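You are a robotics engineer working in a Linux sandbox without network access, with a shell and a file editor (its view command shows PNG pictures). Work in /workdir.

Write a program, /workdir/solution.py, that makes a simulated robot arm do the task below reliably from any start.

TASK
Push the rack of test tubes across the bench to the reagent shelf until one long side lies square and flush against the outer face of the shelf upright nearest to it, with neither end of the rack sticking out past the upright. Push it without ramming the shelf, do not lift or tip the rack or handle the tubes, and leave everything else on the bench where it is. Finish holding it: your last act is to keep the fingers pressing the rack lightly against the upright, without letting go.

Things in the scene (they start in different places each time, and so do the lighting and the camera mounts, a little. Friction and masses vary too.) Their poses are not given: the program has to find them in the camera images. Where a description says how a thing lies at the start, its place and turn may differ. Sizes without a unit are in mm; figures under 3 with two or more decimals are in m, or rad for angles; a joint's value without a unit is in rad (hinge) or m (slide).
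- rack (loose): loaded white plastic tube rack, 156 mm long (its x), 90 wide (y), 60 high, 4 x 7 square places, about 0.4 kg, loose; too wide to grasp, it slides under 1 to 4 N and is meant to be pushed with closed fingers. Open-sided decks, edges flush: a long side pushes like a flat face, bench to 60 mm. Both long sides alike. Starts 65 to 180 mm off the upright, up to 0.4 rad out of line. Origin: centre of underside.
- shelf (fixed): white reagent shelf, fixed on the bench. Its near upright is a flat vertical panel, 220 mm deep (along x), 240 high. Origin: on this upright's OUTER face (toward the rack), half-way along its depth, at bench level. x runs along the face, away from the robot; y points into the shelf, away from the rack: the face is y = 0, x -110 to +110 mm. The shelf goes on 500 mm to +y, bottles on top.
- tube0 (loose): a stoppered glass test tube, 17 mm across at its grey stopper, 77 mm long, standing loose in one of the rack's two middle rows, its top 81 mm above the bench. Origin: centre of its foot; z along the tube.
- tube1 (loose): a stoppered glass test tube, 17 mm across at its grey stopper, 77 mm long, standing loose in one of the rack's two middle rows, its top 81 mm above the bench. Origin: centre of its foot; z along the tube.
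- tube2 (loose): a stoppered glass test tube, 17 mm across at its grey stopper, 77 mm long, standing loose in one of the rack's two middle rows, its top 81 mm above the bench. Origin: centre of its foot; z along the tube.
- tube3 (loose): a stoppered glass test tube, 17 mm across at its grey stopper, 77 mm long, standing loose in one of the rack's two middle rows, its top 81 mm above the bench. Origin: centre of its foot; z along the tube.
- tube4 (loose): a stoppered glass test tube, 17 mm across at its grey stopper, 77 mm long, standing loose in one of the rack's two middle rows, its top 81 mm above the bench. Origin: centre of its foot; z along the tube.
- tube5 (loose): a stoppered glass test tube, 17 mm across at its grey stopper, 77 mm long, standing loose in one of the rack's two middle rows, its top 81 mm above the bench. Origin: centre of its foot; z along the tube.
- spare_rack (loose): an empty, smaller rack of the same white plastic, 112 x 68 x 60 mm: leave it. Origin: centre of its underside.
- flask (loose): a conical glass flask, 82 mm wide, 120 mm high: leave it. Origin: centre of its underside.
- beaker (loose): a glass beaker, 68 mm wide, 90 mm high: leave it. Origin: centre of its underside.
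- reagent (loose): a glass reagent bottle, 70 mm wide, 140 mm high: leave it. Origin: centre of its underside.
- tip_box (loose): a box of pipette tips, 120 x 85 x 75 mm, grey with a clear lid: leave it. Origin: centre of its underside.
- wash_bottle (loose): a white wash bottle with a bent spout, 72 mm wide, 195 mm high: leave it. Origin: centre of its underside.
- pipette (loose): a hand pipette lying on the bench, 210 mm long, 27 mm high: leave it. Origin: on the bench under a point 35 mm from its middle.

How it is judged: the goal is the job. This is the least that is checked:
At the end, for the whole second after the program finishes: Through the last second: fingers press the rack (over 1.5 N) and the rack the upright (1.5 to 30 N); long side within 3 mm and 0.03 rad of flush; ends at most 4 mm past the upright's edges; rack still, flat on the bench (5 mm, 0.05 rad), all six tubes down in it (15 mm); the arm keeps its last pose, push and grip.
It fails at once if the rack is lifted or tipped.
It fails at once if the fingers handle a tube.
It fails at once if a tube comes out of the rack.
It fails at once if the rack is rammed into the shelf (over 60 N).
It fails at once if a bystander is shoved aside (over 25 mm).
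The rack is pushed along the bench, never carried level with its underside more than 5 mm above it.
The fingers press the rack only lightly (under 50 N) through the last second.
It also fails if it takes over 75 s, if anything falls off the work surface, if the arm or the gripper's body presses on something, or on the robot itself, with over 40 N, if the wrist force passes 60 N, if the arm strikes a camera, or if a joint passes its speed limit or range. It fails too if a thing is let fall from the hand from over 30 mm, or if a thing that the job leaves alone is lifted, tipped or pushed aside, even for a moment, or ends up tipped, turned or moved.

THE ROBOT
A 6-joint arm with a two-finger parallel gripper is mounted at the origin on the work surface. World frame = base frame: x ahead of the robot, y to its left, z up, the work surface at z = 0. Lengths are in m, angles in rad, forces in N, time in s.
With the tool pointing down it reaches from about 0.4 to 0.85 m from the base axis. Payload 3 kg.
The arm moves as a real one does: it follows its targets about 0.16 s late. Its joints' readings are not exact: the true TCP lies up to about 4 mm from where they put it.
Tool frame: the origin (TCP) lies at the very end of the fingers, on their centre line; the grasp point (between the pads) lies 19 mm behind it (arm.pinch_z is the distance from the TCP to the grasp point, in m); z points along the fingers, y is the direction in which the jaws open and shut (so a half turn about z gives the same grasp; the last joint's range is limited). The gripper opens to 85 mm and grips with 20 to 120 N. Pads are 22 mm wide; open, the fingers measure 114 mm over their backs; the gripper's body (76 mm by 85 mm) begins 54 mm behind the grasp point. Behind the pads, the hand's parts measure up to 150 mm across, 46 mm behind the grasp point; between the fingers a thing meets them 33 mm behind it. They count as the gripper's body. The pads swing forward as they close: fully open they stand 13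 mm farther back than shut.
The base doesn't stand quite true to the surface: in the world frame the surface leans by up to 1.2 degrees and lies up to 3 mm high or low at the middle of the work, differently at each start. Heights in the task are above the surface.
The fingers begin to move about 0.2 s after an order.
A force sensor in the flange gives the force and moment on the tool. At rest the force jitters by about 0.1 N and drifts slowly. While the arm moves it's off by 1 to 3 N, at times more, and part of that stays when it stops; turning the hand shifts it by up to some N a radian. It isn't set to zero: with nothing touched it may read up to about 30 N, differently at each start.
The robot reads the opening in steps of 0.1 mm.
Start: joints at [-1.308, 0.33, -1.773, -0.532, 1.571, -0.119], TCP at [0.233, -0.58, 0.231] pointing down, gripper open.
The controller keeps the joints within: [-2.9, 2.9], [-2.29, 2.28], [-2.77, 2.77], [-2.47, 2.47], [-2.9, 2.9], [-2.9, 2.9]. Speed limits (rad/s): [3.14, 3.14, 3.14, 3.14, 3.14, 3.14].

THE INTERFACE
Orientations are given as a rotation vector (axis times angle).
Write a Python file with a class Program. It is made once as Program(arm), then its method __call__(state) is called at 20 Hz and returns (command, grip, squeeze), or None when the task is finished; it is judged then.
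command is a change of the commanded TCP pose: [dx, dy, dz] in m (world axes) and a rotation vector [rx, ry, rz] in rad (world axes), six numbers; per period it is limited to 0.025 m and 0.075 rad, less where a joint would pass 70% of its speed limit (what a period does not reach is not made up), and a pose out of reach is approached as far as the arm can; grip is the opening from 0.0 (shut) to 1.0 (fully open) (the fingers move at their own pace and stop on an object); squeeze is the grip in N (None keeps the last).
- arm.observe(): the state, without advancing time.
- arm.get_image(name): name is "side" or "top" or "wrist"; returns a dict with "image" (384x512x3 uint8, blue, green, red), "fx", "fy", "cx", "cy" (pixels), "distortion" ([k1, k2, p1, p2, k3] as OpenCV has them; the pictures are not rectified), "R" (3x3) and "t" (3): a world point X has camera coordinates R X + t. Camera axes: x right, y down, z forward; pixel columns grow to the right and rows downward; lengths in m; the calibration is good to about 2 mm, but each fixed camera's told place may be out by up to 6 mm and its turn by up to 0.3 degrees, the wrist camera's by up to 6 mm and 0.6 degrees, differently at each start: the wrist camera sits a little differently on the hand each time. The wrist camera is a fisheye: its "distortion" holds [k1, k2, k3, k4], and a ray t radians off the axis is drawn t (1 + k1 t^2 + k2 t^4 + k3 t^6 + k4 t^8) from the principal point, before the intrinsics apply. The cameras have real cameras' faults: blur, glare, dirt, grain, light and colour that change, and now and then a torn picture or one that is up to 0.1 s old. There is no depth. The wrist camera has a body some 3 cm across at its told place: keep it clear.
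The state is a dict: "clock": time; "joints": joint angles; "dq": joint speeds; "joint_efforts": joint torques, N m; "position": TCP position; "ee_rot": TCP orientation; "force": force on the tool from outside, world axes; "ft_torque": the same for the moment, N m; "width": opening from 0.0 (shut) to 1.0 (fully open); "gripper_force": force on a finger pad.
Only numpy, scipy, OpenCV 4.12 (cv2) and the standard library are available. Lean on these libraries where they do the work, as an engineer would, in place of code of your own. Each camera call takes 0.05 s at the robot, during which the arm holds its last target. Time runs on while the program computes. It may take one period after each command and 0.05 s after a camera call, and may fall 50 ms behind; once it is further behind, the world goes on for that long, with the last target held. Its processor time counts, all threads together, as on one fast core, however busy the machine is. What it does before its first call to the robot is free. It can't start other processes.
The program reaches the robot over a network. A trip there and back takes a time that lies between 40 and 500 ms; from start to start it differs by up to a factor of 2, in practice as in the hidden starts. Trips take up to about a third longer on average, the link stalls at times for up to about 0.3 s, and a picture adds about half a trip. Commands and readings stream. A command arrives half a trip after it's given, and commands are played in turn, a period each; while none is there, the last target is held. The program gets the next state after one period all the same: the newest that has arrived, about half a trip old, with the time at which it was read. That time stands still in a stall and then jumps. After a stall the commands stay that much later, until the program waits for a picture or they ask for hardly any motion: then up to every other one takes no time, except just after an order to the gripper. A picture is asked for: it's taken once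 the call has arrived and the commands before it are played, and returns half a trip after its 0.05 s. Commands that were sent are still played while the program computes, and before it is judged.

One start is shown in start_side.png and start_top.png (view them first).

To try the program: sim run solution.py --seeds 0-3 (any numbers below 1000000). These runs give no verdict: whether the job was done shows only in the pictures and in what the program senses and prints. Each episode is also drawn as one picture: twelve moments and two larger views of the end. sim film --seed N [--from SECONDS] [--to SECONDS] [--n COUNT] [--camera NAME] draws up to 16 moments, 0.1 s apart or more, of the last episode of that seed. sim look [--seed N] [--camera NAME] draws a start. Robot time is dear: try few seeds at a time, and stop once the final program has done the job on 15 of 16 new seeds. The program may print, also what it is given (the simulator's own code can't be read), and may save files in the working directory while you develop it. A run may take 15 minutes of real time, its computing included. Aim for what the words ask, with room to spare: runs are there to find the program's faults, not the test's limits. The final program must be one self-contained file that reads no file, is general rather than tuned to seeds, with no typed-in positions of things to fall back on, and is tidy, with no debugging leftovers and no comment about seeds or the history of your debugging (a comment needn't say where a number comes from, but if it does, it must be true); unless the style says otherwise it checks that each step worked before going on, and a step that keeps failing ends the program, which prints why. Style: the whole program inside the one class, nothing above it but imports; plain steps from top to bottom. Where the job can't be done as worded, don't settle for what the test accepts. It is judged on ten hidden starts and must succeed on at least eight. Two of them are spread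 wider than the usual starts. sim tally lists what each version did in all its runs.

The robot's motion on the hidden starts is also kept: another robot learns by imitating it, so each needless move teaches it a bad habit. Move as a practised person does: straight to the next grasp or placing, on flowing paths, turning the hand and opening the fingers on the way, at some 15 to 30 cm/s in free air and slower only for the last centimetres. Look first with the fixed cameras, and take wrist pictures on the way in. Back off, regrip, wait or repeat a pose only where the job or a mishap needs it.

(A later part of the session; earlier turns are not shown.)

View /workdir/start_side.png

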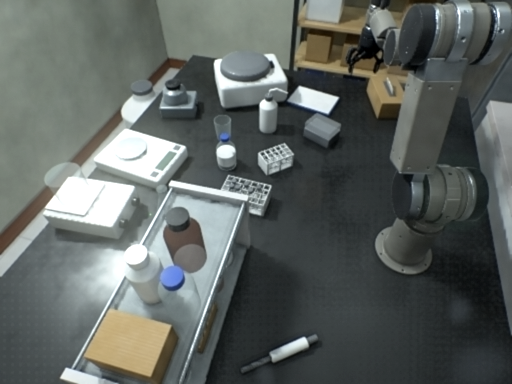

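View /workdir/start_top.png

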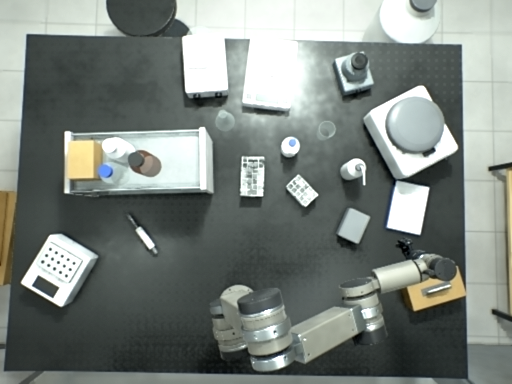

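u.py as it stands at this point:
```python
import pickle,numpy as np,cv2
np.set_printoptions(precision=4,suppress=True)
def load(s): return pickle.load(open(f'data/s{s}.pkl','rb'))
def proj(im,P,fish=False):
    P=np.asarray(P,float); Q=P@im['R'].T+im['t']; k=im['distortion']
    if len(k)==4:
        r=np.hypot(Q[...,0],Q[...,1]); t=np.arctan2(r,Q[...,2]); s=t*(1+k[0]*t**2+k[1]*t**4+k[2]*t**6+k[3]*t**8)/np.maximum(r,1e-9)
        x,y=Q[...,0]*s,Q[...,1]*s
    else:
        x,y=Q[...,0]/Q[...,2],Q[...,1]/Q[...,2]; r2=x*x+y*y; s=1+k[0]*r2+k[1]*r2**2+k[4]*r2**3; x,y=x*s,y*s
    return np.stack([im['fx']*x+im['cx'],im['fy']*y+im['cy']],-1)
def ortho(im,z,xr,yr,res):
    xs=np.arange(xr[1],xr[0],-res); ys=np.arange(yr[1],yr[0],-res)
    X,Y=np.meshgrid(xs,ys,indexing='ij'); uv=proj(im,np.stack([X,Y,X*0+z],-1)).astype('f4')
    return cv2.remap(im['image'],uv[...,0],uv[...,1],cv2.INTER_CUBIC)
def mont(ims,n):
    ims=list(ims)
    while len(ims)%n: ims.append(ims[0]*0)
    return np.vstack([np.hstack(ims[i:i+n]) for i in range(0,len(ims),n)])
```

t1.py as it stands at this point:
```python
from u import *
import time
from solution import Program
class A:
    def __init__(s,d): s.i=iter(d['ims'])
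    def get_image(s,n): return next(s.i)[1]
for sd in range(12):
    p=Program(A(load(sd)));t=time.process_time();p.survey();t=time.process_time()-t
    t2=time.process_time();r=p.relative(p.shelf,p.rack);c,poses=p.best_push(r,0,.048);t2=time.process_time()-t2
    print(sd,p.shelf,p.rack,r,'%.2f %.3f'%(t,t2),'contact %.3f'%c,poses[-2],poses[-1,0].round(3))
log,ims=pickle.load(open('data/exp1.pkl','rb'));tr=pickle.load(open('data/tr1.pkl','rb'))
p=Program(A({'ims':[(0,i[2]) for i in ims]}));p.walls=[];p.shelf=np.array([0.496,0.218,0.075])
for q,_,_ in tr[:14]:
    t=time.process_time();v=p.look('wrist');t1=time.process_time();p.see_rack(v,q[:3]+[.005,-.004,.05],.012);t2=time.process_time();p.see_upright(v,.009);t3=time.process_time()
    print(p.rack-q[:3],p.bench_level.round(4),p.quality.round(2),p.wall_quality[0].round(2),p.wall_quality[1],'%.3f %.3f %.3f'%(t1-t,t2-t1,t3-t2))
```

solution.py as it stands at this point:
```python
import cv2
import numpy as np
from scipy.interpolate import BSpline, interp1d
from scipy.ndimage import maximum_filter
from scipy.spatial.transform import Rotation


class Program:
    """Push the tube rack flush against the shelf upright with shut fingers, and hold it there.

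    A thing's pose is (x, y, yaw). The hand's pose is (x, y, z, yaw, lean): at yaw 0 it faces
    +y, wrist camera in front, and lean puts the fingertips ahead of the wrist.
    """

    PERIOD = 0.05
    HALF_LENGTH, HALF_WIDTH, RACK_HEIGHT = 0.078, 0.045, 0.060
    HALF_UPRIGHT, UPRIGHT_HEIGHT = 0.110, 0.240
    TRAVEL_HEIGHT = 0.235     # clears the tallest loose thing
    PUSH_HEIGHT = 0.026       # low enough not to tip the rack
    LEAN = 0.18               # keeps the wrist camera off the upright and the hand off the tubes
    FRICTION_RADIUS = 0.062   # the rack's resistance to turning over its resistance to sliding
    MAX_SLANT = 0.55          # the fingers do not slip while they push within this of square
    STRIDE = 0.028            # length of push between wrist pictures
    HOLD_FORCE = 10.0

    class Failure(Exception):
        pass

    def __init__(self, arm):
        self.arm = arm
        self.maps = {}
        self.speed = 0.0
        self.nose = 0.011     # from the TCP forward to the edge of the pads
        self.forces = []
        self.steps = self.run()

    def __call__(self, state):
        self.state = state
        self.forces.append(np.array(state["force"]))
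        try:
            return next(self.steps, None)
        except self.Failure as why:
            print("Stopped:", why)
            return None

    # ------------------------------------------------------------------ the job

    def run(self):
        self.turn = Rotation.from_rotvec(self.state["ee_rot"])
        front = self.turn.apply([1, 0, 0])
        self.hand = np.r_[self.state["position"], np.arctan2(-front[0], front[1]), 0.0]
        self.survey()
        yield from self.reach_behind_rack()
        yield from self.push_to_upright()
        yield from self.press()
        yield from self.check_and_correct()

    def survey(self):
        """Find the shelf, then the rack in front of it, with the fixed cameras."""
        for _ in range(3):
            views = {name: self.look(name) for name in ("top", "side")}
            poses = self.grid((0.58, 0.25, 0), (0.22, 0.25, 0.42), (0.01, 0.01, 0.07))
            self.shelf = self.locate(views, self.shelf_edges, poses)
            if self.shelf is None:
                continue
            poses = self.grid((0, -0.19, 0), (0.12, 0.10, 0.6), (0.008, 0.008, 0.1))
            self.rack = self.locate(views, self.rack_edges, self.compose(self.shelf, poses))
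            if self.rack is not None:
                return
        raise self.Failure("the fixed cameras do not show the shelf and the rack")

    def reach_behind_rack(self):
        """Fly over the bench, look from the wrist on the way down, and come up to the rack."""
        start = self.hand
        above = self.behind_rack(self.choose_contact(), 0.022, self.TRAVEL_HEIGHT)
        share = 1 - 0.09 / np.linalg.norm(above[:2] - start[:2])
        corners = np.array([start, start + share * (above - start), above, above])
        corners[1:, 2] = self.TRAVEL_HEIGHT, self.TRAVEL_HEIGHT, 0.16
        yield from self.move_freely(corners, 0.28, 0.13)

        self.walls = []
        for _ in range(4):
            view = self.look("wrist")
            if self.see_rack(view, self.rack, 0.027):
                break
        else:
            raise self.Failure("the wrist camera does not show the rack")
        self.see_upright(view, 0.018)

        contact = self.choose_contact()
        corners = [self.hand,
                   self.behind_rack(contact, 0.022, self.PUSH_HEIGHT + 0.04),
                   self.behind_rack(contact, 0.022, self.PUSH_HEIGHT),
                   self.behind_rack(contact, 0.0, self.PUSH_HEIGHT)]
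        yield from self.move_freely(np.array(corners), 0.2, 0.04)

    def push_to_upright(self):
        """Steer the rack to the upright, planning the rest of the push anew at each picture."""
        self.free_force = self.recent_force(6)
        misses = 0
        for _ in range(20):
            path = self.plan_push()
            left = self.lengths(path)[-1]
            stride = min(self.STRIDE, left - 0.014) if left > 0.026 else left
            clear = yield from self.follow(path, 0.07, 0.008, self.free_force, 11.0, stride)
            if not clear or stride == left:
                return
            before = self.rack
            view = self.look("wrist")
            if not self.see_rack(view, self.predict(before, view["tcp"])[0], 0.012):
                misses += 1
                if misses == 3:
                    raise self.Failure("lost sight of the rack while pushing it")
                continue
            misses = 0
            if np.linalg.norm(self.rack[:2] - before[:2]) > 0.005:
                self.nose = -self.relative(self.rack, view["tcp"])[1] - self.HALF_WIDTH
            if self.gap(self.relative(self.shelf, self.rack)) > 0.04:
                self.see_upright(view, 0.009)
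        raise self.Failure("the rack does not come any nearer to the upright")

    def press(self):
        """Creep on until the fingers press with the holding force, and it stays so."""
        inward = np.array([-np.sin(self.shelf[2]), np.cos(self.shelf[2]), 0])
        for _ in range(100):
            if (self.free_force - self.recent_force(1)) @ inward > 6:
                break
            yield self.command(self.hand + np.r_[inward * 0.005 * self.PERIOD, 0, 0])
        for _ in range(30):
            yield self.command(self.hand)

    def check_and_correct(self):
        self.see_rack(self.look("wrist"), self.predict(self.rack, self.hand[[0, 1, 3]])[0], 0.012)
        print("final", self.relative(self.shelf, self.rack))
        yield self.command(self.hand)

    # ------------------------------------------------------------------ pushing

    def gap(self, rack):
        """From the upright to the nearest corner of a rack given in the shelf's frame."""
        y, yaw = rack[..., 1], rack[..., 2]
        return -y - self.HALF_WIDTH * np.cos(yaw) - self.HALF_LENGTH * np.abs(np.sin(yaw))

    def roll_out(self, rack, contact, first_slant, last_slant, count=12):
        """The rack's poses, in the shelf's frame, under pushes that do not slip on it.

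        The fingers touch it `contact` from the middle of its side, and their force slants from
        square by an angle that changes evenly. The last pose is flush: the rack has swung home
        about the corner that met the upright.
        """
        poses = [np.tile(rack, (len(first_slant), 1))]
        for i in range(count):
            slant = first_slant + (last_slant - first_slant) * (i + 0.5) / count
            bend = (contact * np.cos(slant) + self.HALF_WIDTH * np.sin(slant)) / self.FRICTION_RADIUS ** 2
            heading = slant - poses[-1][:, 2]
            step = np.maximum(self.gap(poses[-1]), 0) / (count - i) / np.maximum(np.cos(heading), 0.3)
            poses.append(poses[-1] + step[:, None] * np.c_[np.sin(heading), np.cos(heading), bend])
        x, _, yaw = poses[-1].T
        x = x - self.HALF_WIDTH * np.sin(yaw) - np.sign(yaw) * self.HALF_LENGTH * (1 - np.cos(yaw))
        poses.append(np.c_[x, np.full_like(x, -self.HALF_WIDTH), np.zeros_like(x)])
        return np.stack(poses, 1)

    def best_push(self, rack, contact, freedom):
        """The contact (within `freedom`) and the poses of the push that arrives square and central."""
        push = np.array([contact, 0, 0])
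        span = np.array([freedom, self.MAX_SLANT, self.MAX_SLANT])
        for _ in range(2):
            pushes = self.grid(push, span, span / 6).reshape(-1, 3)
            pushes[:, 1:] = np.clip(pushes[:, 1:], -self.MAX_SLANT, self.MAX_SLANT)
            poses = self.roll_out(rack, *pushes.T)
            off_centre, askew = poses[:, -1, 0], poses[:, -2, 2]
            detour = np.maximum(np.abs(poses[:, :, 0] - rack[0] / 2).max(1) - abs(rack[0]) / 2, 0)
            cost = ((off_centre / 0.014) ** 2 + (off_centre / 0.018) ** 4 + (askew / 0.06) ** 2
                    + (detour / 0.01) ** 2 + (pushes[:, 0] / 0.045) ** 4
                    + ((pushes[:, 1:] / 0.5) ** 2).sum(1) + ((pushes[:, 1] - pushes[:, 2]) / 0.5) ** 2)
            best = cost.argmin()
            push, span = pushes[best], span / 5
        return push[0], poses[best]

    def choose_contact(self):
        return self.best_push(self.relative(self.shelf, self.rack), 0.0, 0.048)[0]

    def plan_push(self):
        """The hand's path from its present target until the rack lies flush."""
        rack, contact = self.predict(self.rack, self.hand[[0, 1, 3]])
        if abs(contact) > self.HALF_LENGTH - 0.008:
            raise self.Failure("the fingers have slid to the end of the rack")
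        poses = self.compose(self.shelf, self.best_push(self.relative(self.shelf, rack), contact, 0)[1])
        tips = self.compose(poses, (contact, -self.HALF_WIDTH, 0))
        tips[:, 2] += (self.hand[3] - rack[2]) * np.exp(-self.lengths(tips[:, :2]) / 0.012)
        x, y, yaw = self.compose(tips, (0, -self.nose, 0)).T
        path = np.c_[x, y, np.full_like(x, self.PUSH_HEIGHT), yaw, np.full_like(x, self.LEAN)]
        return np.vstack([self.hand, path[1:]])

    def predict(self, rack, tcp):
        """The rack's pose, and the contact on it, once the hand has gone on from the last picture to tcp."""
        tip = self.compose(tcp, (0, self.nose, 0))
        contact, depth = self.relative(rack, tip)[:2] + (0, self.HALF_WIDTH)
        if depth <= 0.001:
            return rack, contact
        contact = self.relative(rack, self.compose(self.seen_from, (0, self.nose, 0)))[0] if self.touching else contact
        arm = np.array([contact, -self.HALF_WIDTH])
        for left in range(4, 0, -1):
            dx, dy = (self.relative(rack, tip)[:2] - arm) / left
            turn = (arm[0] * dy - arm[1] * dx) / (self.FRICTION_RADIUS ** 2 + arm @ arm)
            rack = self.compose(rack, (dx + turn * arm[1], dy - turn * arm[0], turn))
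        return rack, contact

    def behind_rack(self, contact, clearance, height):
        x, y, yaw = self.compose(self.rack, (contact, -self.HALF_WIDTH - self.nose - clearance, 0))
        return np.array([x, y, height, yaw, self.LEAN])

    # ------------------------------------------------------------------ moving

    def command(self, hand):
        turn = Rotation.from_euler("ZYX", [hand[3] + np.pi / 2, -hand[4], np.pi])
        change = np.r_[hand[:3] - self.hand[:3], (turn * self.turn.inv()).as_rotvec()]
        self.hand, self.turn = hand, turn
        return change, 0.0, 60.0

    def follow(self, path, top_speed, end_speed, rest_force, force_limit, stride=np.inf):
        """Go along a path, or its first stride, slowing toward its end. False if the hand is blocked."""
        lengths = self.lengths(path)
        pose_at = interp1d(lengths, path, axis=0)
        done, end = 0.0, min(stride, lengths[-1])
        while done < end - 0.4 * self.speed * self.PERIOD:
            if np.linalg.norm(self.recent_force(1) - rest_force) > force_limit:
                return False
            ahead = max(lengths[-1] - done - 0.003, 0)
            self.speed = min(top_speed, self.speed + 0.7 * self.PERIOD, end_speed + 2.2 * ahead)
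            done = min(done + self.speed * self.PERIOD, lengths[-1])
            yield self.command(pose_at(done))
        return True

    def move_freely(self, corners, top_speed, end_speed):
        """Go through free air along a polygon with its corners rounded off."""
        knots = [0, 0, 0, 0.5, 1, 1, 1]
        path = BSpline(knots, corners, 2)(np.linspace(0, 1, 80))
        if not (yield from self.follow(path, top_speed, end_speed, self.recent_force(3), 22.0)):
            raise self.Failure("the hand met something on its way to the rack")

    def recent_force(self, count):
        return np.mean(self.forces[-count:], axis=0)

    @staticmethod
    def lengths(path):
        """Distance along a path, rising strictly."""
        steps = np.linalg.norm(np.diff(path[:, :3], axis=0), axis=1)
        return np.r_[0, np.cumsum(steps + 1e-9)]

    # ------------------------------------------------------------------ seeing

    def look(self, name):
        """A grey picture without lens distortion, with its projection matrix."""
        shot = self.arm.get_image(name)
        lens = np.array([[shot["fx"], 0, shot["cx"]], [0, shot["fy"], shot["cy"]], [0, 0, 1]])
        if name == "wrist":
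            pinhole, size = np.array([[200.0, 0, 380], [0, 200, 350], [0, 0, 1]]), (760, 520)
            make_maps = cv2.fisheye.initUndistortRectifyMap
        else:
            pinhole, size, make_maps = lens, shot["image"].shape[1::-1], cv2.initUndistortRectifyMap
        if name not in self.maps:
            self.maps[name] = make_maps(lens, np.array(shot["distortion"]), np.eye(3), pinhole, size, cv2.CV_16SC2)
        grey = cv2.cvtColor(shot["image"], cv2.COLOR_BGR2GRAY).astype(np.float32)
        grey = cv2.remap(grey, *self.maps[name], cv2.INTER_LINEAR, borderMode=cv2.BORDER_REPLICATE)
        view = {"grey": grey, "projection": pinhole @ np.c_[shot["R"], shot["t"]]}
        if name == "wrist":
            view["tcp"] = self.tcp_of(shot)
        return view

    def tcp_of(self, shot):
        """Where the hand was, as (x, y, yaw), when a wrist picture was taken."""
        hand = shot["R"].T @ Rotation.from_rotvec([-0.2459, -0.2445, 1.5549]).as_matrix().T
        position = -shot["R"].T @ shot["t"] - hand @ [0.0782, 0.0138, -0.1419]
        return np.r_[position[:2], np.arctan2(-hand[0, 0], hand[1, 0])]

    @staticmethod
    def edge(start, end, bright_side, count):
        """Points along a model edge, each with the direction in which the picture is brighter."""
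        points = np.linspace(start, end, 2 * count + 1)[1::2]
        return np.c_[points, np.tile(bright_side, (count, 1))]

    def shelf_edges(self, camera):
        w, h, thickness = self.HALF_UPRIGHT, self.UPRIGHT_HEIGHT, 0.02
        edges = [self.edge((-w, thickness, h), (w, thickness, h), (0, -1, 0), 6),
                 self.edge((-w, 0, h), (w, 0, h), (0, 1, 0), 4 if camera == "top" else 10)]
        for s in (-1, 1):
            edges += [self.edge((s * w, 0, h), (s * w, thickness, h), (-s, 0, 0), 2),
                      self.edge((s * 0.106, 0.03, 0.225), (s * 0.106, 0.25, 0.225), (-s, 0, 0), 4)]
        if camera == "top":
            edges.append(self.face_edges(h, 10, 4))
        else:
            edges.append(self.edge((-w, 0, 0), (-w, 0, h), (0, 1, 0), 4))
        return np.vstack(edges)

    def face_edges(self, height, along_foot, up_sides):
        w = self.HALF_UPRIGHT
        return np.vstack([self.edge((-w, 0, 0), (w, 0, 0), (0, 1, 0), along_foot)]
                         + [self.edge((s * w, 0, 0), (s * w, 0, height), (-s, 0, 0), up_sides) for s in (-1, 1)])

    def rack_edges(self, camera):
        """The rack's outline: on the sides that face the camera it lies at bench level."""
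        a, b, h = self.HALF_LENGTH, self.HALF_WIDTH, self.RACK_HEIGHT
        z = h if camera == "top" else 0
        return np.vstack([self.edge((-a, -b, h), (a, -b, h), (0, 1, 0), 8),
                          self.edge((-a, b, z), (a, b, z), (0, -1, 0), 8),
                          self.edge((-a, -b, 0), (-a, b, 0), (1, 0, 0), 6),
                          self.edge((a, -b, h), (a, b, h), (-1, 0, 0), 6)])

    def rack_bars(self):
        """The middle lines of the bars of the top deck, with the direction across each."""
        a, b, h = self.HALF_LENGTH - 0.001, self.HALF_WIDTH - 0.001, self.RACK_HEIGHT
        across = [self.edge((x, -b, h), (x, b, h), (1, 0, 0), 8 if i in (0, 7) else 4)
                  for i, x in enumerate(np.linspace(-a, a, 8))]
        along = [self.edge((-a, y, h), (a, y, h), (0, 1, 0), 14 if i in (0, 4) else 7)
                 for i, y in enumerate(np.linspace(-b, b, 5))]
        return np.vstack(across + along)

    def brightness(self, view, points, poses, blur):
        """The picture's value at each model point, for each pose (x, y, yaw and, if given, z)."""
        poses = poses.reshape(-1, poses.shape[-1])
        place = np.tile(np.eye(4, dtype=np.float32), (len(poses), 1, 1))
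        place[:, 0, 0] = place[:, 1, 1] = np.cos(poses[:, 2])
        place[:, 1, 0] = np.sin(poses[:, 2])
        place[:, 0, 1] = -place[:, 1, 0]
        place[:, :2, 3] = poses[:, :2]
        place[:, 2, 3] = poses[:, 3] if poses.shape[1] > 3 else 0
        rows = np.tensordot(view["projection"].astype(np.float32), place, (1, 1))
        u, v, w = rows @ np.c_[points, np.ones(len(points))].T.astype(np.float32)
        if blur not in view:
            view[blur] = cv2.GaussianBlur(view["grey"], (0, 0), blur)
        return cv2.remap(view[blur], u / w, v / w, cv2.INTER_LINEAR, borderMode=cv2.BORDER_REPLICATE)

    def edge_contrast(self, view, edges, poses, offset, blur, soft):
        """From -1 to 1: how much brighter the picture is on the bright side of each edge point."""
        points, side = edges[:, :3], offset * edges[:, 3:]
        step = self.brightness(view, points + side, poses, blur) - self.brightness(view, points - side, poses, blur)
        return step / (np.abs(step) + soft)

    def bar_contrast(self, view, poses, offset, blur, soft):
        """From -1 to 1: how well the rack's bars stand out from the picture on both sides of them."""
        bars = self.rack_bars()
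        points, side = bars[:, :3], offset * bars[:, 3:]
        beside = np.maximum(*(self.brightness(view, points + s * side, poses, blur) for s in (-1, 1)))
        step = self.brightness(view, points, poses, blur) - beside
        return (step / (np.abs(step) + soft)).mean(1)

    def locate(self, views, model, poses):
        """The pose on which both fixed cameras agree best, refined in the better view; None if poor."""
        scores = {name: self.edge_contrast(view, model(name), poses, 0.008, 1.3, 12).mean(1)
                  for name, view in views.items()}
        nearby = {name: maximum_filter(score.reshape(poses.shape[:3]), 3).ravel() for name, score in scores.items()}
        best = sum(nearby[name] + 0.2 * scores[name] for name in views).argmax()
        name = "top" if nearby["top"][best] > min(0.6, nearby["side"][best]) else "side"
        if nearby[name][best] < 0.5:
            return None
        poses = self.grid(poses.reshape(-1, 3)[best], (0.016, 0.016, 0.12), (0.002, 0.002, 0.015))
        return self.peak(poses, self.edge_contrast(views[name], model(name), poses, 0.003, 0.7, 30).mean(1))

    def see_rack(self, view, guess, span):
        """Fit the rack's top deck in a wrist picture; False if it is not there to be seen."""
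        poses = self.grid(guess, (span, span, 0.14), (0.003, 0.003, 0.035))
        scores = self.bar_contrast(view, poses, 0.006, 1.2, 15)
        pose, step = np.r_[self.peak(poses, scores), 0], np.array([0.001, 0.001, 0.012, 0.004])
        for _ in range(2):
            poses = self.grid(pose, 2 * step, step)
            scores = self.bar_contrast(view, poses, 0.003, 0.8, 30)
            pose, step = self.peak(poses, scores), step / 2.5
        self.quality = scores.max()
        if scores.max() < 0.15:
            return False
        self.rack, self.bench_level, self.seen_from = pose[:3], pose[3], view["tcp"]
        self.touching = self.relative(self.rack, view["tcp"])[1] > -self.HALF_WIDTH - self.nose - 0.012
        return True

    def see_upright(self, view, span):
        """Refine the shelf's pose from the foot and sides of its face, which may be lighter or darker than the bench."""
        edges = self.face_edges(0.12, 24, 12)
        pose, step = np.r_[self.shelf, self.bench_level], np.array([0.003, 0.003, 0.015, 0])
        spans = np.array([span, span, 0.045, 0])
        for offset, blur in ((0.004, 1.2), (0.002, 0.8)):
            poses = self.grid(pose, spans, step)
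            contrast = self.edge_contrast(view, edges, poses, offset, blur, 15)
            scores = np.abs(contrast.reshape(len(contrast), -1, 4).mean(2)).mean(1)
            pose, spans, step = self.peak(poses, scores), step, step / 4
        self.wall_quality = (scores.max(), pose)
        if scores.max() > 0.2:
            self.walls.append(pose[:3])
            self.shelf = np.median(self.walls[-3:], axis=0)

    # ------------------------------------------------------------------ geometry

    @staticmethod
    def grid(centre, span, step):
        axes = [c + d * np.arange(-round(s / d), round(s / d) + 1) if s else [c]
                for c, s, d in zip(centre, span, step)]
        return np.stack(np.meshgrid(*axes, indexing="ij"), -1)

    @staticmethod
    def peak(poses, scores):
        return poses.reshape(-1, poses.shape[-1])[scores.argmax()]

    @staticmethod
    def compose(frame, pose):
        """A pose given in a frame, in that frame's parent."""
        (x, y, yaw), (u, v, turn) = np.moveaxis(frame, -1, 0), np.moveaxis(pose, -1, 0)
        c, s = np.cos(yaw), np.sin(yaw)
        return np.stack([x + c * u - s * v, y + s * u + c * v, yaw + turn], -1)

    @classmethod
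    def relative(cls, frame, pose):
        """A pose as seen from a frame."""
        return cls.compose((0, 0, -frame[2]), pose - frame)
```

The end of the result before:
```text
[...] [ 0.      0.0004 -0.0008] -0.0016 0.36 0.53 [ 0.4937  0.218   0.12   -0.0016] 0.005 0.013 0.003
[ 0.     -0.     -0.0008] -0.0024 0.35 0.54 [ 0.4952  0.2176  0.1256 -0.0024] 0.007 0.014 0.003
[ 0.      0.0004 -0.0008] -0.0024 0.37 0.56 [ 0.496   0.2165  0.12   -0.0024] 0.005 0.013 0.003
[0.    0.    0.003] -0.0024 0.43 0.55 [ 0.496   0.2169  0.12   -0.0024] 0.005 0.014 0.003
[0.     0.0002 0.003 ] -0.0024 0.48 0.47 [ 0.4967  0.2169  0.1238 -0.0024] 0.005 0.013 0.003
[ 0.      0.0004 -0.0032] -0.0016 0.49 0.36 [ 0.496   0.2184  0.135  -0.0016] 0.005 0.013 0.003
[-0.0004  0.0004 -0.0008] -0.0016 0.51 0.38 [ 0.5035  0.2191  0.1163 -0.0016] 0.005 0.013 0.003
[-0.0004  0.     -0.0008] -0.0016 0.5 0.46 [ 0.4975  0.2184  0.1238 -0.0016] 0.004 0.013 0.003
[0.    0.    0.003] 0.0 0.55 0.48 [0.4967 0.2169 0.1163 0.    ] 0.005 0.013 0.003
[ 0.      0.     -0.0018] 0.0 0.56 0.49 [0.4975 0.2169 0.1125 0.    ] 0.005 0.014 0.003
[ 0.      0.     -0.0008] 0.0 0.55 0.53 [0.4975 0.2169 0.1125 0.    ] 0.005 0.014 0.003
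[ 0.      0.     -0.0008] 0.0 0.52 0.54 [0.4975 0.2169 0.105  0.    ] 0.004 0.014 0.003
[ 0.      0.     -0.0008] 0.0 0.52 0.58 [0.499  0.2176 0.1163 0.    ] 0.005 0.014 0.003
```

```bash
cd /workdir; sed -i 's/return cls.compose((0, 0, -frame\[2\]), pose - frame)/return cls.compose((0, 0, -frame[2]), pose - (frame[0], frame[1], 0))/' solution.py
cat > t2.py <<'E'
from u import *
log,ims=pickle.load(open('data/exp1.pkl','rb'))
out=[]
for i in (1,3,6,10,13,21):
    im=ims[i][2];sh=np.array([.497,.217,.115]);c,s=np.cos(sh[2]),np.sin(sh[2])
    X,Y=np.meshgrid(np.arange(-.14,.14,.0002),np.arange(.02,-.03,-.0002))
    uv=proj(im,np.stack([sh[0]+c*X-s*Y,sh[1]+s*X+c*Y,X*0-.001],-1)).astype('f4')
    o=cv2.convertScaleAbs(cv2.remap(im['image'],uv,None,cv2.INTER_CUBIC),alpha=2)
    for x in range(150,1251,100): cv2.circle(o,(x,100),2,(0,0,255),-1)
    out.append(o)
cv2.imwrite('m.png',np.vstack(out))
E
python3 t2.py
```

View /workdir/m.png

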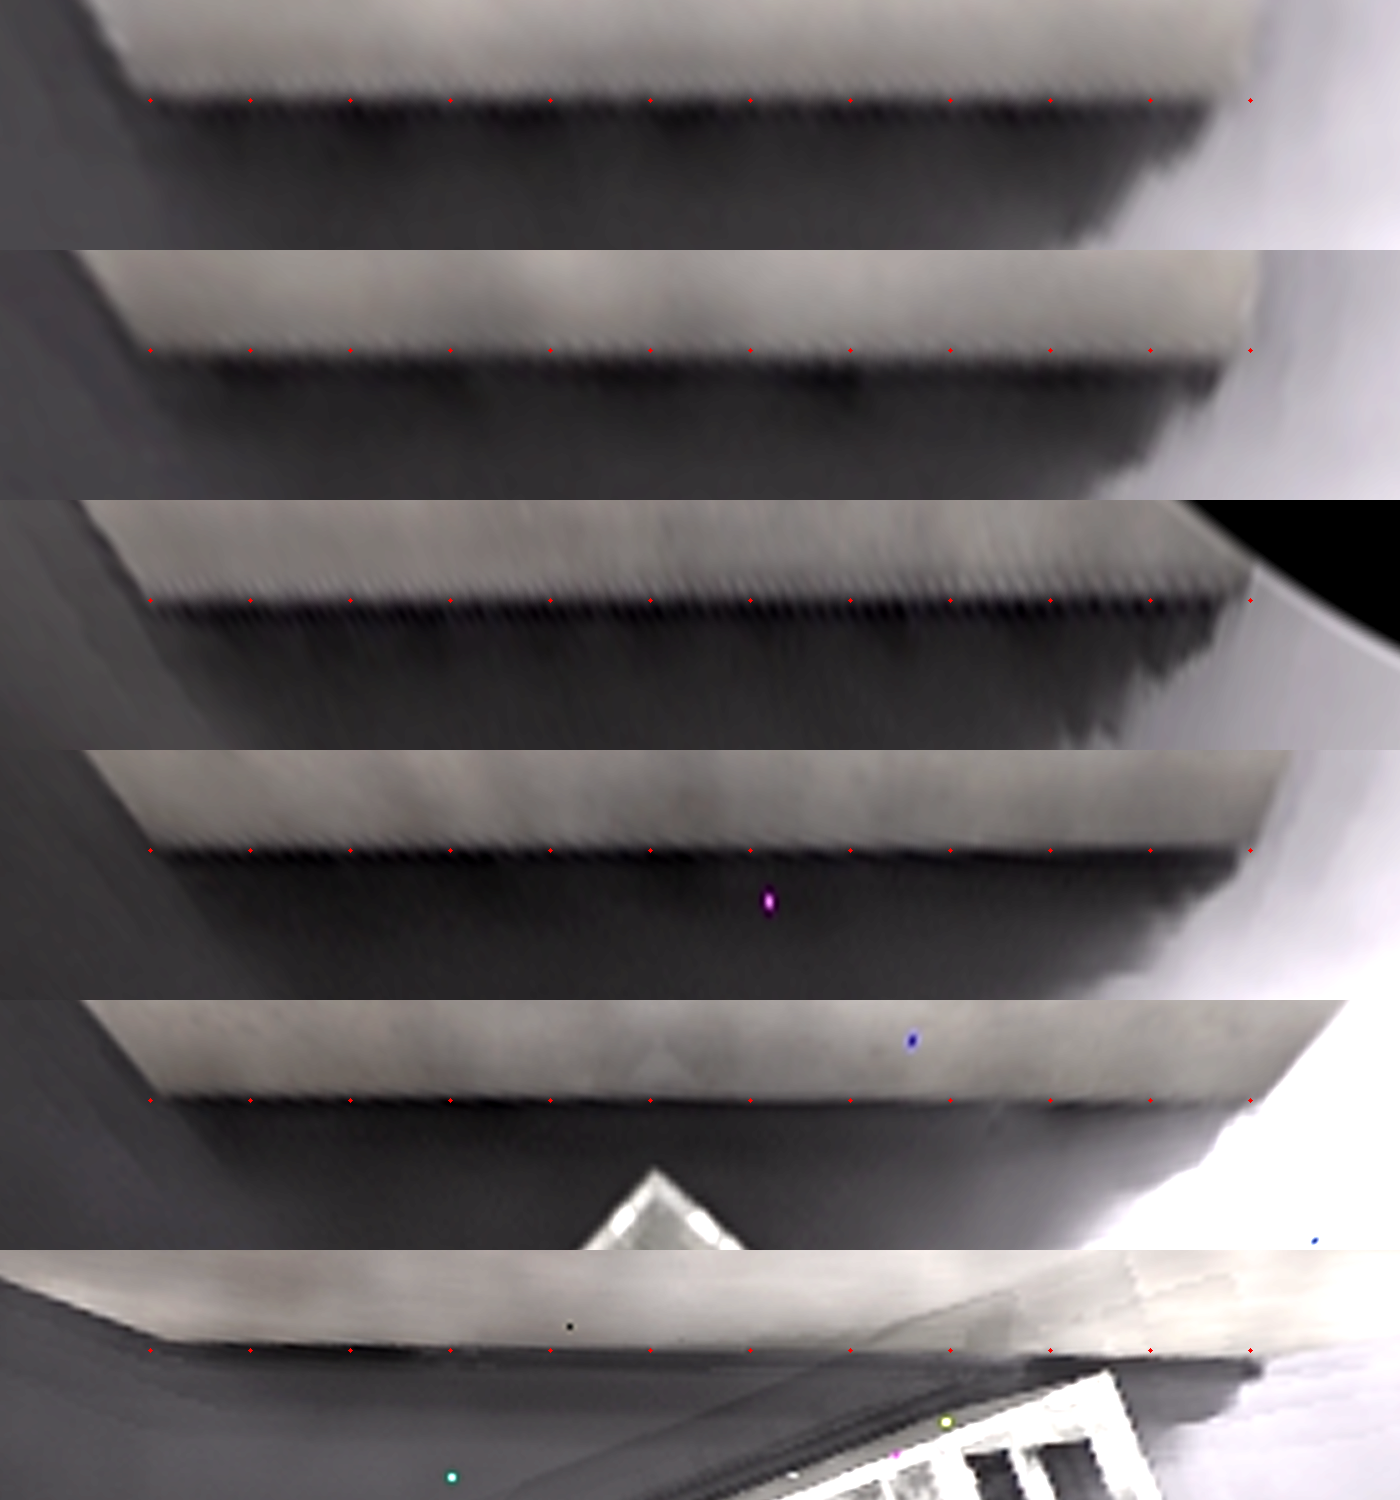

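```bash
cd /workdir; python3 mkdev.py 0; cat > go.sh <<'E'
#!/bin/bash
# usage: go.sh seeds...
for s in "$@"; do sim run dev.py --seeds $s; f=$(ls data/run_*.pkl 2>/dev/null | tail -1); [ -n "$f" ] && mv $f data/r$s.pkl; done
E
chmod +x go.sh; ./go.sh 3
cat > tail.py <<'E'
from u import *
import sys
log,ims,ev,tend,f0=pickle.load(open(f'data/r{sys.argv[1]}.pkl','rb'))
sh=ev[-1][2];n=np.array([-np.sin(sh[2]),np.cos(sh[2]),0]);t=np.array([n[1],-n[0],0]);o=np.r_[sh[:2],0]
for k,(st,h,ct) in list(enumerate(log))[-int(sys.argv[2]):]:
    print(k,'%.2f cmd %.2f pos %.2f  x %.1f %.1f z %.1f F %.1f %.1f %.1f  cpu %.3f'%(st['clock'],(h[:3]-o)@n*1e3,(st['position']-o)@n*1e3,(h[:3]-o)@t*1e3,(st['position']-o)@t*1e3,st['position'][2]*1e3,(f0-st['force'])@n,(f0-st['force'])@t,(f0-st['force'])[2],ct))
E
python3 tail.py 3 150
```

```text
seed 3: ran (13.64 s, 0.14 s of it while the program computed)
  peaks (forces smoothed over 0.04 s; joint_speed as a share of its limit): {'wrist_N': 19.62, 'joint_speed': 0.25}
  printed:
    survey [0.498 0.216 0.085] [ 0.5547 -0.0018 -0.245 ] [ 0.038  -0.2218 -0.33  ]
    2.98 rack True q 0.39 [ 0.0346 -0.2199 -0.3228] innov [-0.0039  0.0007  0.0072] tcp [ 0.0272 -0.0864 -0.0302] dz -0.0024
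         wall q 0.54 [ 0.4957  0.2175  0.1225 -0.0024]
    4.67 rack True q 0.53 [ 0.0306 -0.2084 -0.3236] innov [-0.0006 -0.0011 -0.0168] tcp [ 0.0206 -0.0545 -0.003 ] dz -0.0016
         wall q 0.41 [ 0.4965  0.2182  0.1225 -0.0016]
    5.20 rack True q 0.52 [ 0.0329 -0.1834 -0.2369] innov [ 0.0001 -0.001   0.0048] tcp [ 0.0202 -0.0536 -0.0094] dz -0.0016
         wall q 0.47 [ 0.4976  0.2179  0.1187 -0.0016]
    12.08 rack True q 0.56 [ 0.0308 -0.1322 -0.0998] innov [ 0.0012 -0.001   0.0206] tcp [ 0.0198 -0.0536 -0.0642] dz -0.0016
    final [ 0.0308 -0.1322 -0.0998]
seed 3 drawn, picture: /workdir/pics/film_14_3.png
1 run
78 4.42 cmd -270.22 pos -285.92  x 32.8 28.0 z 26.4 F -0.4 0.8 -0.3  cpu 0.000
79 4.47 cmd -266.76 pos -283.43  x 33.3 28.5 z 26.0 F -0.2 0.6 -0.5  cpu 0.000
80 4.52 cmd -263.29 pos -280.60  x 33.9 29.2 z 25.9 F 0.7 0.6 -0.1  cpu 0.000
81 4.57 cmd -259.83 pos -277.60  x 34.4 29.8 z 25.9 F 0.3 0.7 -0.6  cpu 0.000
82 4.62 cmd -256.37 pos -274.32  x 34.9 30.6 z 25.9 F 0.4 0.4 -0.6  cpu 0.000
83 4.67 cmd -253.00 pos -270.97  x 35.8 31.3 z 25.9 F 1.0 0.4 -0.9  cpu 0.026
84 4.85 cmd -249.62 pos -259.49  x 36.7 33.5 z 25.9 F -0.1 0.5 -1.2  cpu 0.000
85 4.90 cmd -246.25 pos -258.01  x 37.7 33.8 z 25.9 F 0.6 1.0 -1.6  cpu 0.000
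86 4.94 cmd -242.85 pos -257.01  x 38.5 34.0 z 25.9 F 1.5 1.1 -1.5  cpu 0.000
87 5.00 cmd -239.43 pos -255.28  x 39.2 34.9 z 26.2 F 1.2 1.1 0.8  cpu 0.001
88 5.05 cmd -236.01 pos -252.98  x 40.0 36.2 z 26.7 F 1.1 0.2 0.4  cpu 0.000
89 5.10 cmd -232.57 pos -250.36  x 40.6 37.3 z 27.1 F 1.9 0.3 -0.4  cpu 0.000
90 5.15 cmd -229.12 pos -247.30  x 41.2 38.0 z 26.9 F 1.5 0.6 -2.5  cpu 0.000
91 5.20 cmd -225.64 pos -244.11  x 41.6 38.7 z 26.8 F 2.0 1.2 -5.0  cpu 0.033
92 5.38 cmd -222.17 pos -232.83  x 42.1 41.3 z 26.7 F 2.7 0.2 -9.0  cpu 0.000
93 5.43 cmd -218.70 pos -231.28  x 42.5 41.6 z 26.7 F 2.4 0.5 -9.3  cpu 0.000
94 5.48 cmd -215.21 pos -230.18  x 42.8 41.8 z 26.7 F 3.6 0.8 -9.6  cpu 0.000
95 5.53 cmd -211.72 pos -228.45  x 43.1 42.0 z 26.7 F 3.1 0.5 -10.1  cpu 0.000
96 5.58 cmd -211.47 pos -226.06  x 43.1 42.4 z 26.7 F 3.7 0.4 -11.6  cpu 0.000
97 5.63 cmd -211.22 pos -223.23  x 43.1 42.9 z 26.6 F 4.2 0.6 -13.1  cpu 0.000
98 5.68 cmd -210.97 pos -220.08  x 43.1 43.3 z 26.6 F 4.3 1.0 -15.2  cpu 0.000
99 5.73 cmd -210.72 pos -217.06  x 43.1 43.7 z 26.6 F 4.0 0.7 -17.1  cpu 0.000
100 5.78 cmd -210.47 pos -214.92  x 43.1 43.9 z 26.5 F 4.6 0.4 -17.0  cpu 0.000
101 5.83 cmd -210.22 pos -213.48  x 43.1 44.1 z 26.5 F 4.6 0.3 -17.2  cpu 0.000
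102 5.88 cmd -209.97 pos -212.62  x 43.1 44.2 z 26.6 F 4.2 0.8 -17.0  cpu 0.000
103 5.93 cmd -209.72 pos -212.05  x 43.1 44.2 z 26.5 F 4.4 0.6 -17.3  cpu 0.000
104 5.98 cmd -209.47 pos -211.68  x 43.1 44.3 z 26.5 F 4.5 0.6 -17.7  cpu 0.001
105 6.03 cmd -209.22 pos -211.32  x 43.1 44.3 z 26.5 F 4.4 0.7 -17.6  cpu 0.000
106 6.08 cmd -208.97 pos -211.04  x 43.1 44.3 z 26.5 F 4.4 0.6 -17.4  cpu 0.000
107 6.13 cmd -208.72 pos -210.81  x 43.1 44.4 z 26.6 F 4.3 0.6 -17.8  cpu 0.001
108 6.18 cmd -208.47 pos -210.53  x 43.1 44.4 z 26.6 F 4.5 0.3 -18.0  cpu 0.000
109 6.23 cmd -208.22 pos -210.32  x 43.1 44.4 z 26.6 F 4.7 0.9 -18.2  cpu 0.000
110 6.28 cmd -207.97 pos -210.06  x 43.1 44.4 z 26.5 F 4.6 0.3 -18.1  cpu 0.000
111 6.33 cmd -207.72 pos -209.78  x 43.1 44.5 z 26.5 F 4.7 0.5 -18.0  cpu 0.000
112 6.38 cmd -207.47 pos -209.56  x 43.1 44.5 z 26.5 F 4.6 0.2 -18.1  cpu 0.000
113 6.43 cmd -207.22 pos -209.32  x 43.1 44.5 z 26.5 F 4.8 0.5 -18.2  cpu 0.000
114 6.48 cmd -206.97 pos -209.08  x 43.1 44.5 z 26.5 F 4.6 0.6 -18.5  cpu 0.000
115 6.53 cmd -206.72 pos -208.86  x 43.1 44.5 z 26.5 F 4.5 0.8 -18.7  cpu 0.000
116 6.58 cmd -206.47 pos -208.61  x 43.1 44.6 z 26.6 F 4.4 0.6 -18.6  cpu 0.000
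117 6.63 cmd -206.22 pos -208.38  x 43.1 44.6 z 26.6 F 4.2 0.1 -18.7  cpu 0.000
118 6.68 cmd -205.97 pos -208.14  x 43.1 44.7 z 26.6 F 4.4 0.8 -18.8  cpu 0.000
119 6.73 cmd -205.72 pos -207.88  x 43.1 44.6 z 26.5 F 4.4 0.4 -18.7  cpu 0.000
120 6.78 cmd -205.47 pos -207.59  x 43.1 44.6 z 26.5 F 4.8 0.5 -18.7  cpu 0.000
121 6.83 cmd -205.22 pos -207.41  x 43.1 44.7 z 26.5 F 4.6 1.1 -18.6  cpu 0.000
122 6.88 cmd -204.97 pos -207.17  x 43.1 44.7 z 26.5 F 4.8 0.9 -18.4  cpu 0.000
123 6.93 cmd -204.72 pos -206.93  x 43.1 44.7 z 26.5 F 4.7 0.8 -18.6  cpu 0.000
124 6.98 cmd -204.47 pos -206.68  x 43.1 44.7 z 26.5 F 4.6 0.8 -18.5  cpu 0.000
125 7.03 cmd -204.22 pos -206.46  x 43.1 44.8 z 26.6 F 5.1 1.0 -18.5  cpu 0.000
126 7.08 cmd -203.97 pos -206.21  x 43.1 44.8 z 26.6 F 5.1 0.9 -18.7  cpu 0.000
127 7.13 cmd -203.72 pos -205.95  x 43.1 44.8 z 26.5 F 5.3 0.8 -18.2  cpu 0.000
128 7.17 cmd -203.47 pos -205.75  x 43.1 44.8 z 26.5 F 5.3 1.0 -18.5  cpu 0.001
129 7.23 cmd -203.22 pos -205.47  x 43.1 44.8 z 26.5 F 5.4 0.5 -18.6  cpu 0.000
130 7.28 cmd -202.97 pos -205.25  x 43.1 44.9 z 26.6 F 5.5 0.6 -18.7  cpu 0.000
131 7.32 cmd -202.72 pos -205.08  x 43.1 44.9 z 26.6 F 5.1 1.0 -18.4  cpu 0.000
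132 7.32 cmd -202.47 pos -205.08  x 43.1 44.9 z 26.6 F 5.1 1.0 -18.4  cpu 0.000
133 7.42 cmd -202.22 pos -204.54  x 43.1 44.9 z 26.5 F 5.1 1.0 -18.6  cpu 0.000
134 7.48 cmd -201.97 pos -204.27  x 43.1 45.0 z 26.6 F 5.2 1.1 -18.4  cpu 0.000
135 7.53 cmd -201.72 pos -204.10  x 43.1 45.0 z 26.5 F 5.3 0.7 -18.4  cpu 0.000
136 7.58 cmd -201.47 pos -203.96  x 43.1 45.0 z 26.6 F 5.6 0.7 -18.5  cpu 0.000
137 7.63 cmd -201.22 pos -203.73  x 43.1 45.0 z 26.5 F 5.3 0.5 -18.5  cpu 0.000
138 7.68 cmd -200.97 pos -203.53  x 43.1 45.0 z 26.5 F 5.0 0.8 -19.0  cpu 0.000
139 7.73 cmd -200.72 pos -203.30  x 43.1 45.0 z 26.5 F 5.4 0.5 -18.9  cpu 0.000
140 7.78 cmd -200.47 pos -203.05  x 43.1 45.1 z 26.5 F 5.2 0.7 -18.6  cpu 0.000
141 7.83 cmd -200.22 pos -202.80  x 43.1 45.1 z 26.6 F 5.2 0.5 -18.6  cpu 0.000
142 7.88 cmd -199.97 pos -202.57  x 43.1 45.1 z 26.6 F 5.3 0.6 -19.0  cpu 0.000
143 7.93 cmd -199.72 pos -202.34  x 43.1 45.1 z 26.5 F 5.2 0.5 -19.0  cpu 0.000
144 7.98 cmd -199.47 pos -202.11  x 43.1 45.2 z 26.6 F 5.1 0.7 -18.8  cpu 0.000
145 8.03 cmd -199.22 pos -201.85  x 43.1 45.2 z 26.6 F 5.3 0.7 -19.1  cpu 0.000
146 8.08 cmd -198.97 pos -201.59  x 43.1 45.2 z 26.5 F 5.3 0.6 -19.0  cpu 0.000
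147 8.13 cmd -198.72 pos -201.37  x 43.1 45.2 z 26.5 F 5.5 0.9 -19.1  cpu 0.000
148 8.18 cmd -198.47 pos -201.13  x 43.1 45.2 z 26.5 F 5.6 0.7 -18.9  cpu 0.000
149 8.23 cmd -198.22 pos -200.87  x 43.1 45.2 z 26.6 F 5.0 1.3 -17.7  cpu 0.000
150 8.28 cmd -197.97 pos -200.63  x 43.1 45.4 z 26.7 F 4.0 1.2 -14.5  cpu 0.000
151 8.33 cmd -197.72 pos -200.37  x 43.1 45.4 z 26.7 F 4.3 0.7 -13.8  cpu 0.000
152 8.38 cmd -197.47 pos -200.08  x 43.1 45.5 z 26.7 F 3.9 0.8 -12.4  cpu 0.000
153 8.43 cmd -197.22 pos -199.78  x 43.1 45.5 z 26.7 F 4.0 0.5 -12.3  cpu 0.000
154 8.48 cmd -196.97 pos -199.58  x 43.1 45.5 z 26.7 F 3.7 0.7 -12.1  cpu 0.000
155 8.53 cmd -196.72 pos -199.30  x 43.1 45.5 z 26.7 F 3.8 0.7 -12.0  cpu 0.000
156 8.58 cmd -196.47 pos -199.07  x 43.1 45.6 z 26.7 F 3.6 0.5 -12.0  cpu 0.000
157 8.62 cmd -196.22 pos -198.85  x 43.1 45.5 z 26.7 F 3.5 0.5 -12.0  cpu 0.000
158 8.68 cmd -195.97 pos -198.60  x 43.1 45.6 z 26.7 F 3.1 1.2 -11.0  cpu 0.000
159 8.73 cmd -195.72 pos -198.33  x 43.1 45.8 z 26.9 F 2.3 1.1 -7.9  cpu 0.000
160 8.78 cmd -195.47 pos -198.07  x 43.1 45.8 z 26.9 F 2.2 0.9 -7.7  cpu 0.000
161 8.83 cmd -195.22 pos -197.79  x 43.1 45.9 z 26.9 F 2.2 0.9 -7.3  cpu 0.000
162 8.88 cmd -194.97 pos -197.53  x 43.1 45.9 z 27.0 F 2.3 0.9 -6.3  cpu 0.000
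163 8.93 cmd -194.72 pos -197.29  x 43.1 45.9 z 27.0 F 1.9 0.6 -5.9  cpu 0.000
164 8.98 cmd -194.47 pos -197.04  x 43.1 46.0 z 27.0 F 2.1 0.2 -5.3  cpu 0.000
165 9.03 cmd -194.22 pos -196.78  x 43.1 46.0 z 27.0 F 1.5 0.4 -4.5  cpu 0.000
166 9.07 cmd -193.97 pos -196.58  x 43.1 46.0 z 27.0 F 1.3 0.2 -4.0  cpu 0.000
167 9.13 cmd -193.72 pos -196.15  x 43.1 45.6 z 26.9 F 1.8 -0.7 -6.5  cpu 0.000
168 9.18 cmd -193.47 pos -195.86  x 43.1 45.4 z 26.8 F 2.4 -0.3 -7.6  cpu 0.000
169 9.23 cmd -193.22 pos -195.62  x 43.1 45.4 z 26.8 F 2.6 0.2 -8.2  cpu 0.000
170 9.28 cmd -192.97 pos -195.41  x 43.1 45.3 z 26.8 F 2.8 0.4 -8.4  cpu 0.000
171 9.33 cmd -192.72 pos -195.16  x 43.1 45.3 z 26.8 F 2.7 0.7 -8.4  cpu 0.000
172 9.38 cmd -192.47 pos -194.91  x 43.1 45.3 z 26.8 F 2.6 0.7 -8.0  cpu 0.000
173 9.43 cmd -192.22 pos -194.68  x 43.1 45.3 z 26.8 F 2.5 0.7 -8.1  cpu 0.000
174 9.48 cmd -191.97 pos -194.40  x 43.1 45.3 z 26.8 F 2.8 0.7 -8.3  cpu 0.000
175 9.53 cmd -191.72 pos -194.19  x 43.1 45.3 z 26.8 F 2.6 0.5 -8.4  cpu 0.000
176 9.58 cmd -191.47 pos -193.91  x 43.1 45.3 z 26.8 F 2.6 0.4 -8.0  cpu 0.000
177 9.63 cmd -191.22 pos -193.64  x 43.1 45.3 z 26.8 F 2.5 0.5 -7.9  cpu 0.000
178 9.68 cmd -190.97 pos -193.42  x 43.1 45.3 z 26.9 F 2.5 0.4 -7.7  cpu 0.000
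179 9.73 cmd -190.72 pos -193.16  x 43.1 45.3 z 26.9 F 2.7 0.3 -7.8  cpu 0.000
180 9.78 cmd -190.47 pos -192.91  x 43.1 45.3 z 26.9 F 2.5 0.4 -7.6  cpu 0.000
181 9.83 cmd -190.22 pos -192.66  x 43.1 45.3 z 26.9 F 2.6 0.4 -7.5  cpu 0.000
182 9.88 cmd -189.97 pos -192.40  x 43.1 45.3 z 26.9 F 2.6 0.3 -7.6  cpu 0.000
183 9.93 cmd -189.72 pos -192.15  x 43.1 45.3 z 26.8 F 2.7 0.6 -7.7  cpu 0.000
184 9.98 cmd -189.47 pos -191.92  x 43.1 45.3 z 26.9 F 2.7 0.4 -7.3  cpu 0.000
185 10.03 cmd -189.22 pos -191.65  x 43.1 45.3 z 26.9 F 2.0 0.3 -7.1  cpu 0.000
186 10.08 cmd -188.97 pos -191.38  x 43.1 45.3 z 26.9 F 2.2 0.4 -6.8  cpu 0.000
187 10.13 cmd -188.72 pos -191.13  x 43.1 45.3 z 26.9 F 2.3 0.5 -7.2  cpu 0.000
188 10.18 cmd -188.47 pos -190.91  x 43.1 45.3 z 26.9 F 2.3 0.3 -6.9  cpu 0.000
189 10.23 cmd -188.22 pos -190.64  x 43.1 45.3 z 26.9 F 2.7 0.4 -6.7  cpu 0.000
190 10.28 cmd -187.97 pos -190.40  x 43.1 45.3 z 26.9 F 2.7 0.5 -6.7  cpu 0.000
191 10.33 cmd -187.72 pos -190.16  x 43.1 45.3 z 26.9 F 2.5 0.4 -6.3  cpu 0.000
192 10.38 cmd -187.47 pos -189.89  x 43.1 45.3 z 26.9 F 2.4 0.6 -6.1  cpu 0.000
193 10.43 cmd -187.22 pos -189.64  x 43.1 45.3 z 26.9 F 2.1 0.9 -5.8  cpu 0.001
194 10.48 cmd -186.97 pos -189.38  x 43.1 45.3 z 26.9 F 2.2 1.0 -5.9  cpu 0.001
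195 10.53 cmd -186.72 pos -189.13  x 43.1 45.2 z 26.9 F 2.0 0.6 -6.1  cpu 0.001
196 10.58 cmd -186.72 pos -188.88  x 43.1 45.3 z 27.0 F 1.9 0.4 -5.8  cpu 0.000
197 10.63 cmd -186.72 pos -188.59  x 43.1 45.2 z 26.9 F 1.9 0.8 -5.6  cpu 0.000
198 10.68 cmd -186.72 pos -188.34  x 43.1 45.2 z 26.9 F 2.1 0.5 -5.2  cpu 0.000
199 10.73 cmd -186.72 pos -188.09  x 43.1 45.2 z 26.9 F 2.2 0.2 -5.1  cpu 0.000
200 10.78 cmd -186.72 pos -187.87  x 43.1 45.2 z 26.9 F 2.1 0.5 -5.2  cpu 0.000
201 10.83 cmd -186.72 pos -187.71  x 43.1 45.2 z 27.0 F 1.9 0.5 -5.4  cpu 0.000
202 10.88 cmd -186.72 pos -187.60  x 43.1 45.2 z 27.0 F 2.1 0.4 -5.4  cpu 0.000
203 10.93 cmd -186.72 pos -187.58  x 43.1 45.2 z 27.0 F 2.1 0.4 -5.5  cpu 0.000
204 10.98 cmd -186.72 pos -187.55  x 43.1 45.2 z 27.0 F 2.0 0.4 -5.4  cpu 0.000
205 11.03 cmd -186.72 pos -187.53  x 43.1 45.2 z 27.0 F 2.0 0.5 -5.4  cpu 0.000
206 11.08 cmd -186.72 pos -187.54  x 43.1 45.2 z 27.0 F 2.0 0.2 -5.2  cpu 0.000
207 11.08 cmd -186.72 pos -187.54  x 43.1 45.2 z 27.0 F 2.0 0.2 -5.2  cpu 0.000
208 11.18 cmd -186.72 pos -187.52  x 43.1 45.2 z 27.0 F 1.9 0.3 -5.4  cpu 0.000
209 11.22 cmd -186.72 pos -187.51  x 43.1 45.2 z 27.0 F 1.9 0.4 -5.3  cpu 0.000
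210 11.28 cmd -186.72 pos -187.51  x 43.1 45.2 z 27.0 F 2.1 0.3 -5.2  cpu 0.000
211 11.33 cmd -186.72 pos -187.50  x 43.1 45.2 z 27.0 F 2.0 0.3 -5.3  cpu 0.000
212 11.38 cmd -186.72 pos -187.50  x 43.1 45.2 z 26.9 F 1.9 0.5 -5.3  cpu 0.000
213 11.43 cmd -186.72 pos -187.53  x 43.1 45.2 z 27.0 F 2.0 0.3 -5.3  cpu 0.000
214 11.48 cmd -186.72 pos -187.51  x 43.1 45.2 z 27.0 F 2.1 0.6 -5.3  cpu 0.000
215 11.53 cmd -186.72 pos -187.49  x 43.1 45.2 z 27.0 F 2.0 0.3 -5.2  cpu 0.000
216 11.58 cmd -186.72 pos -187.51  x 43.1 45.2 z 27.0 F 1.9 0.6 -5.3  cpu 0.000
217 11.63 cmd -186.72 pos -187.50  x 43.1 45.2 z 27.0 F 2.0 0.5 -5.4  cpu 0.000
218 11.68 cmd -186.72 pos -187.55  x 43.1 45.2 z 27.0 F 2.0 0.5 -5.1  cpu 0.000
219 11.73 cmd -186.72 pos -187.50  x 43.1 45.2 z 27.0 F 2.0 0.4 -5.3  cpu 0.000
220 11.78 cmd -186.72 pos -187.53  x 43.1 45.2 z 27.0 F 2.1 0.6 -5.2  cpu 0.000
221 11.83 cmd -186.72 pos -187.53  x 43.1 45.2 z 27.0 F 2.1 0.5 -5.3  cpu 0.000
222 11.88 cmd -186.72 pos -187.51  x 43.1 45.2 z 26.9 F 1.9 0.4 -5.4  cpu 0.000
223 11.93 cmd -186.72 pos -187.52  x 43.1 45.2 z 27.0 F 2.1 0.3 -5.2  cpu 0.000
224 11.98 cmd -186.72 pos -187.51  x 43.1 45.2 z 27.0 F 1.9 0.2 -5.2  cpu 0.000
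225 12.03 cmd -186.72 pos -187.51  x 43.1 45.2 z 26.9 F 2.1 0.4 -5.2  cpu 0.000
226 12.08 cmd -186.72 pos -187.49  x 43.1 45.2 z 27.0 F 1.9 0.5 -5.3  cpu 0.020
227 12.28 cmd -186.72 pos -187.53  x 43.1 45.2 z 27.0 F 2.1 0.4 -5.3  cpu 0.000
```

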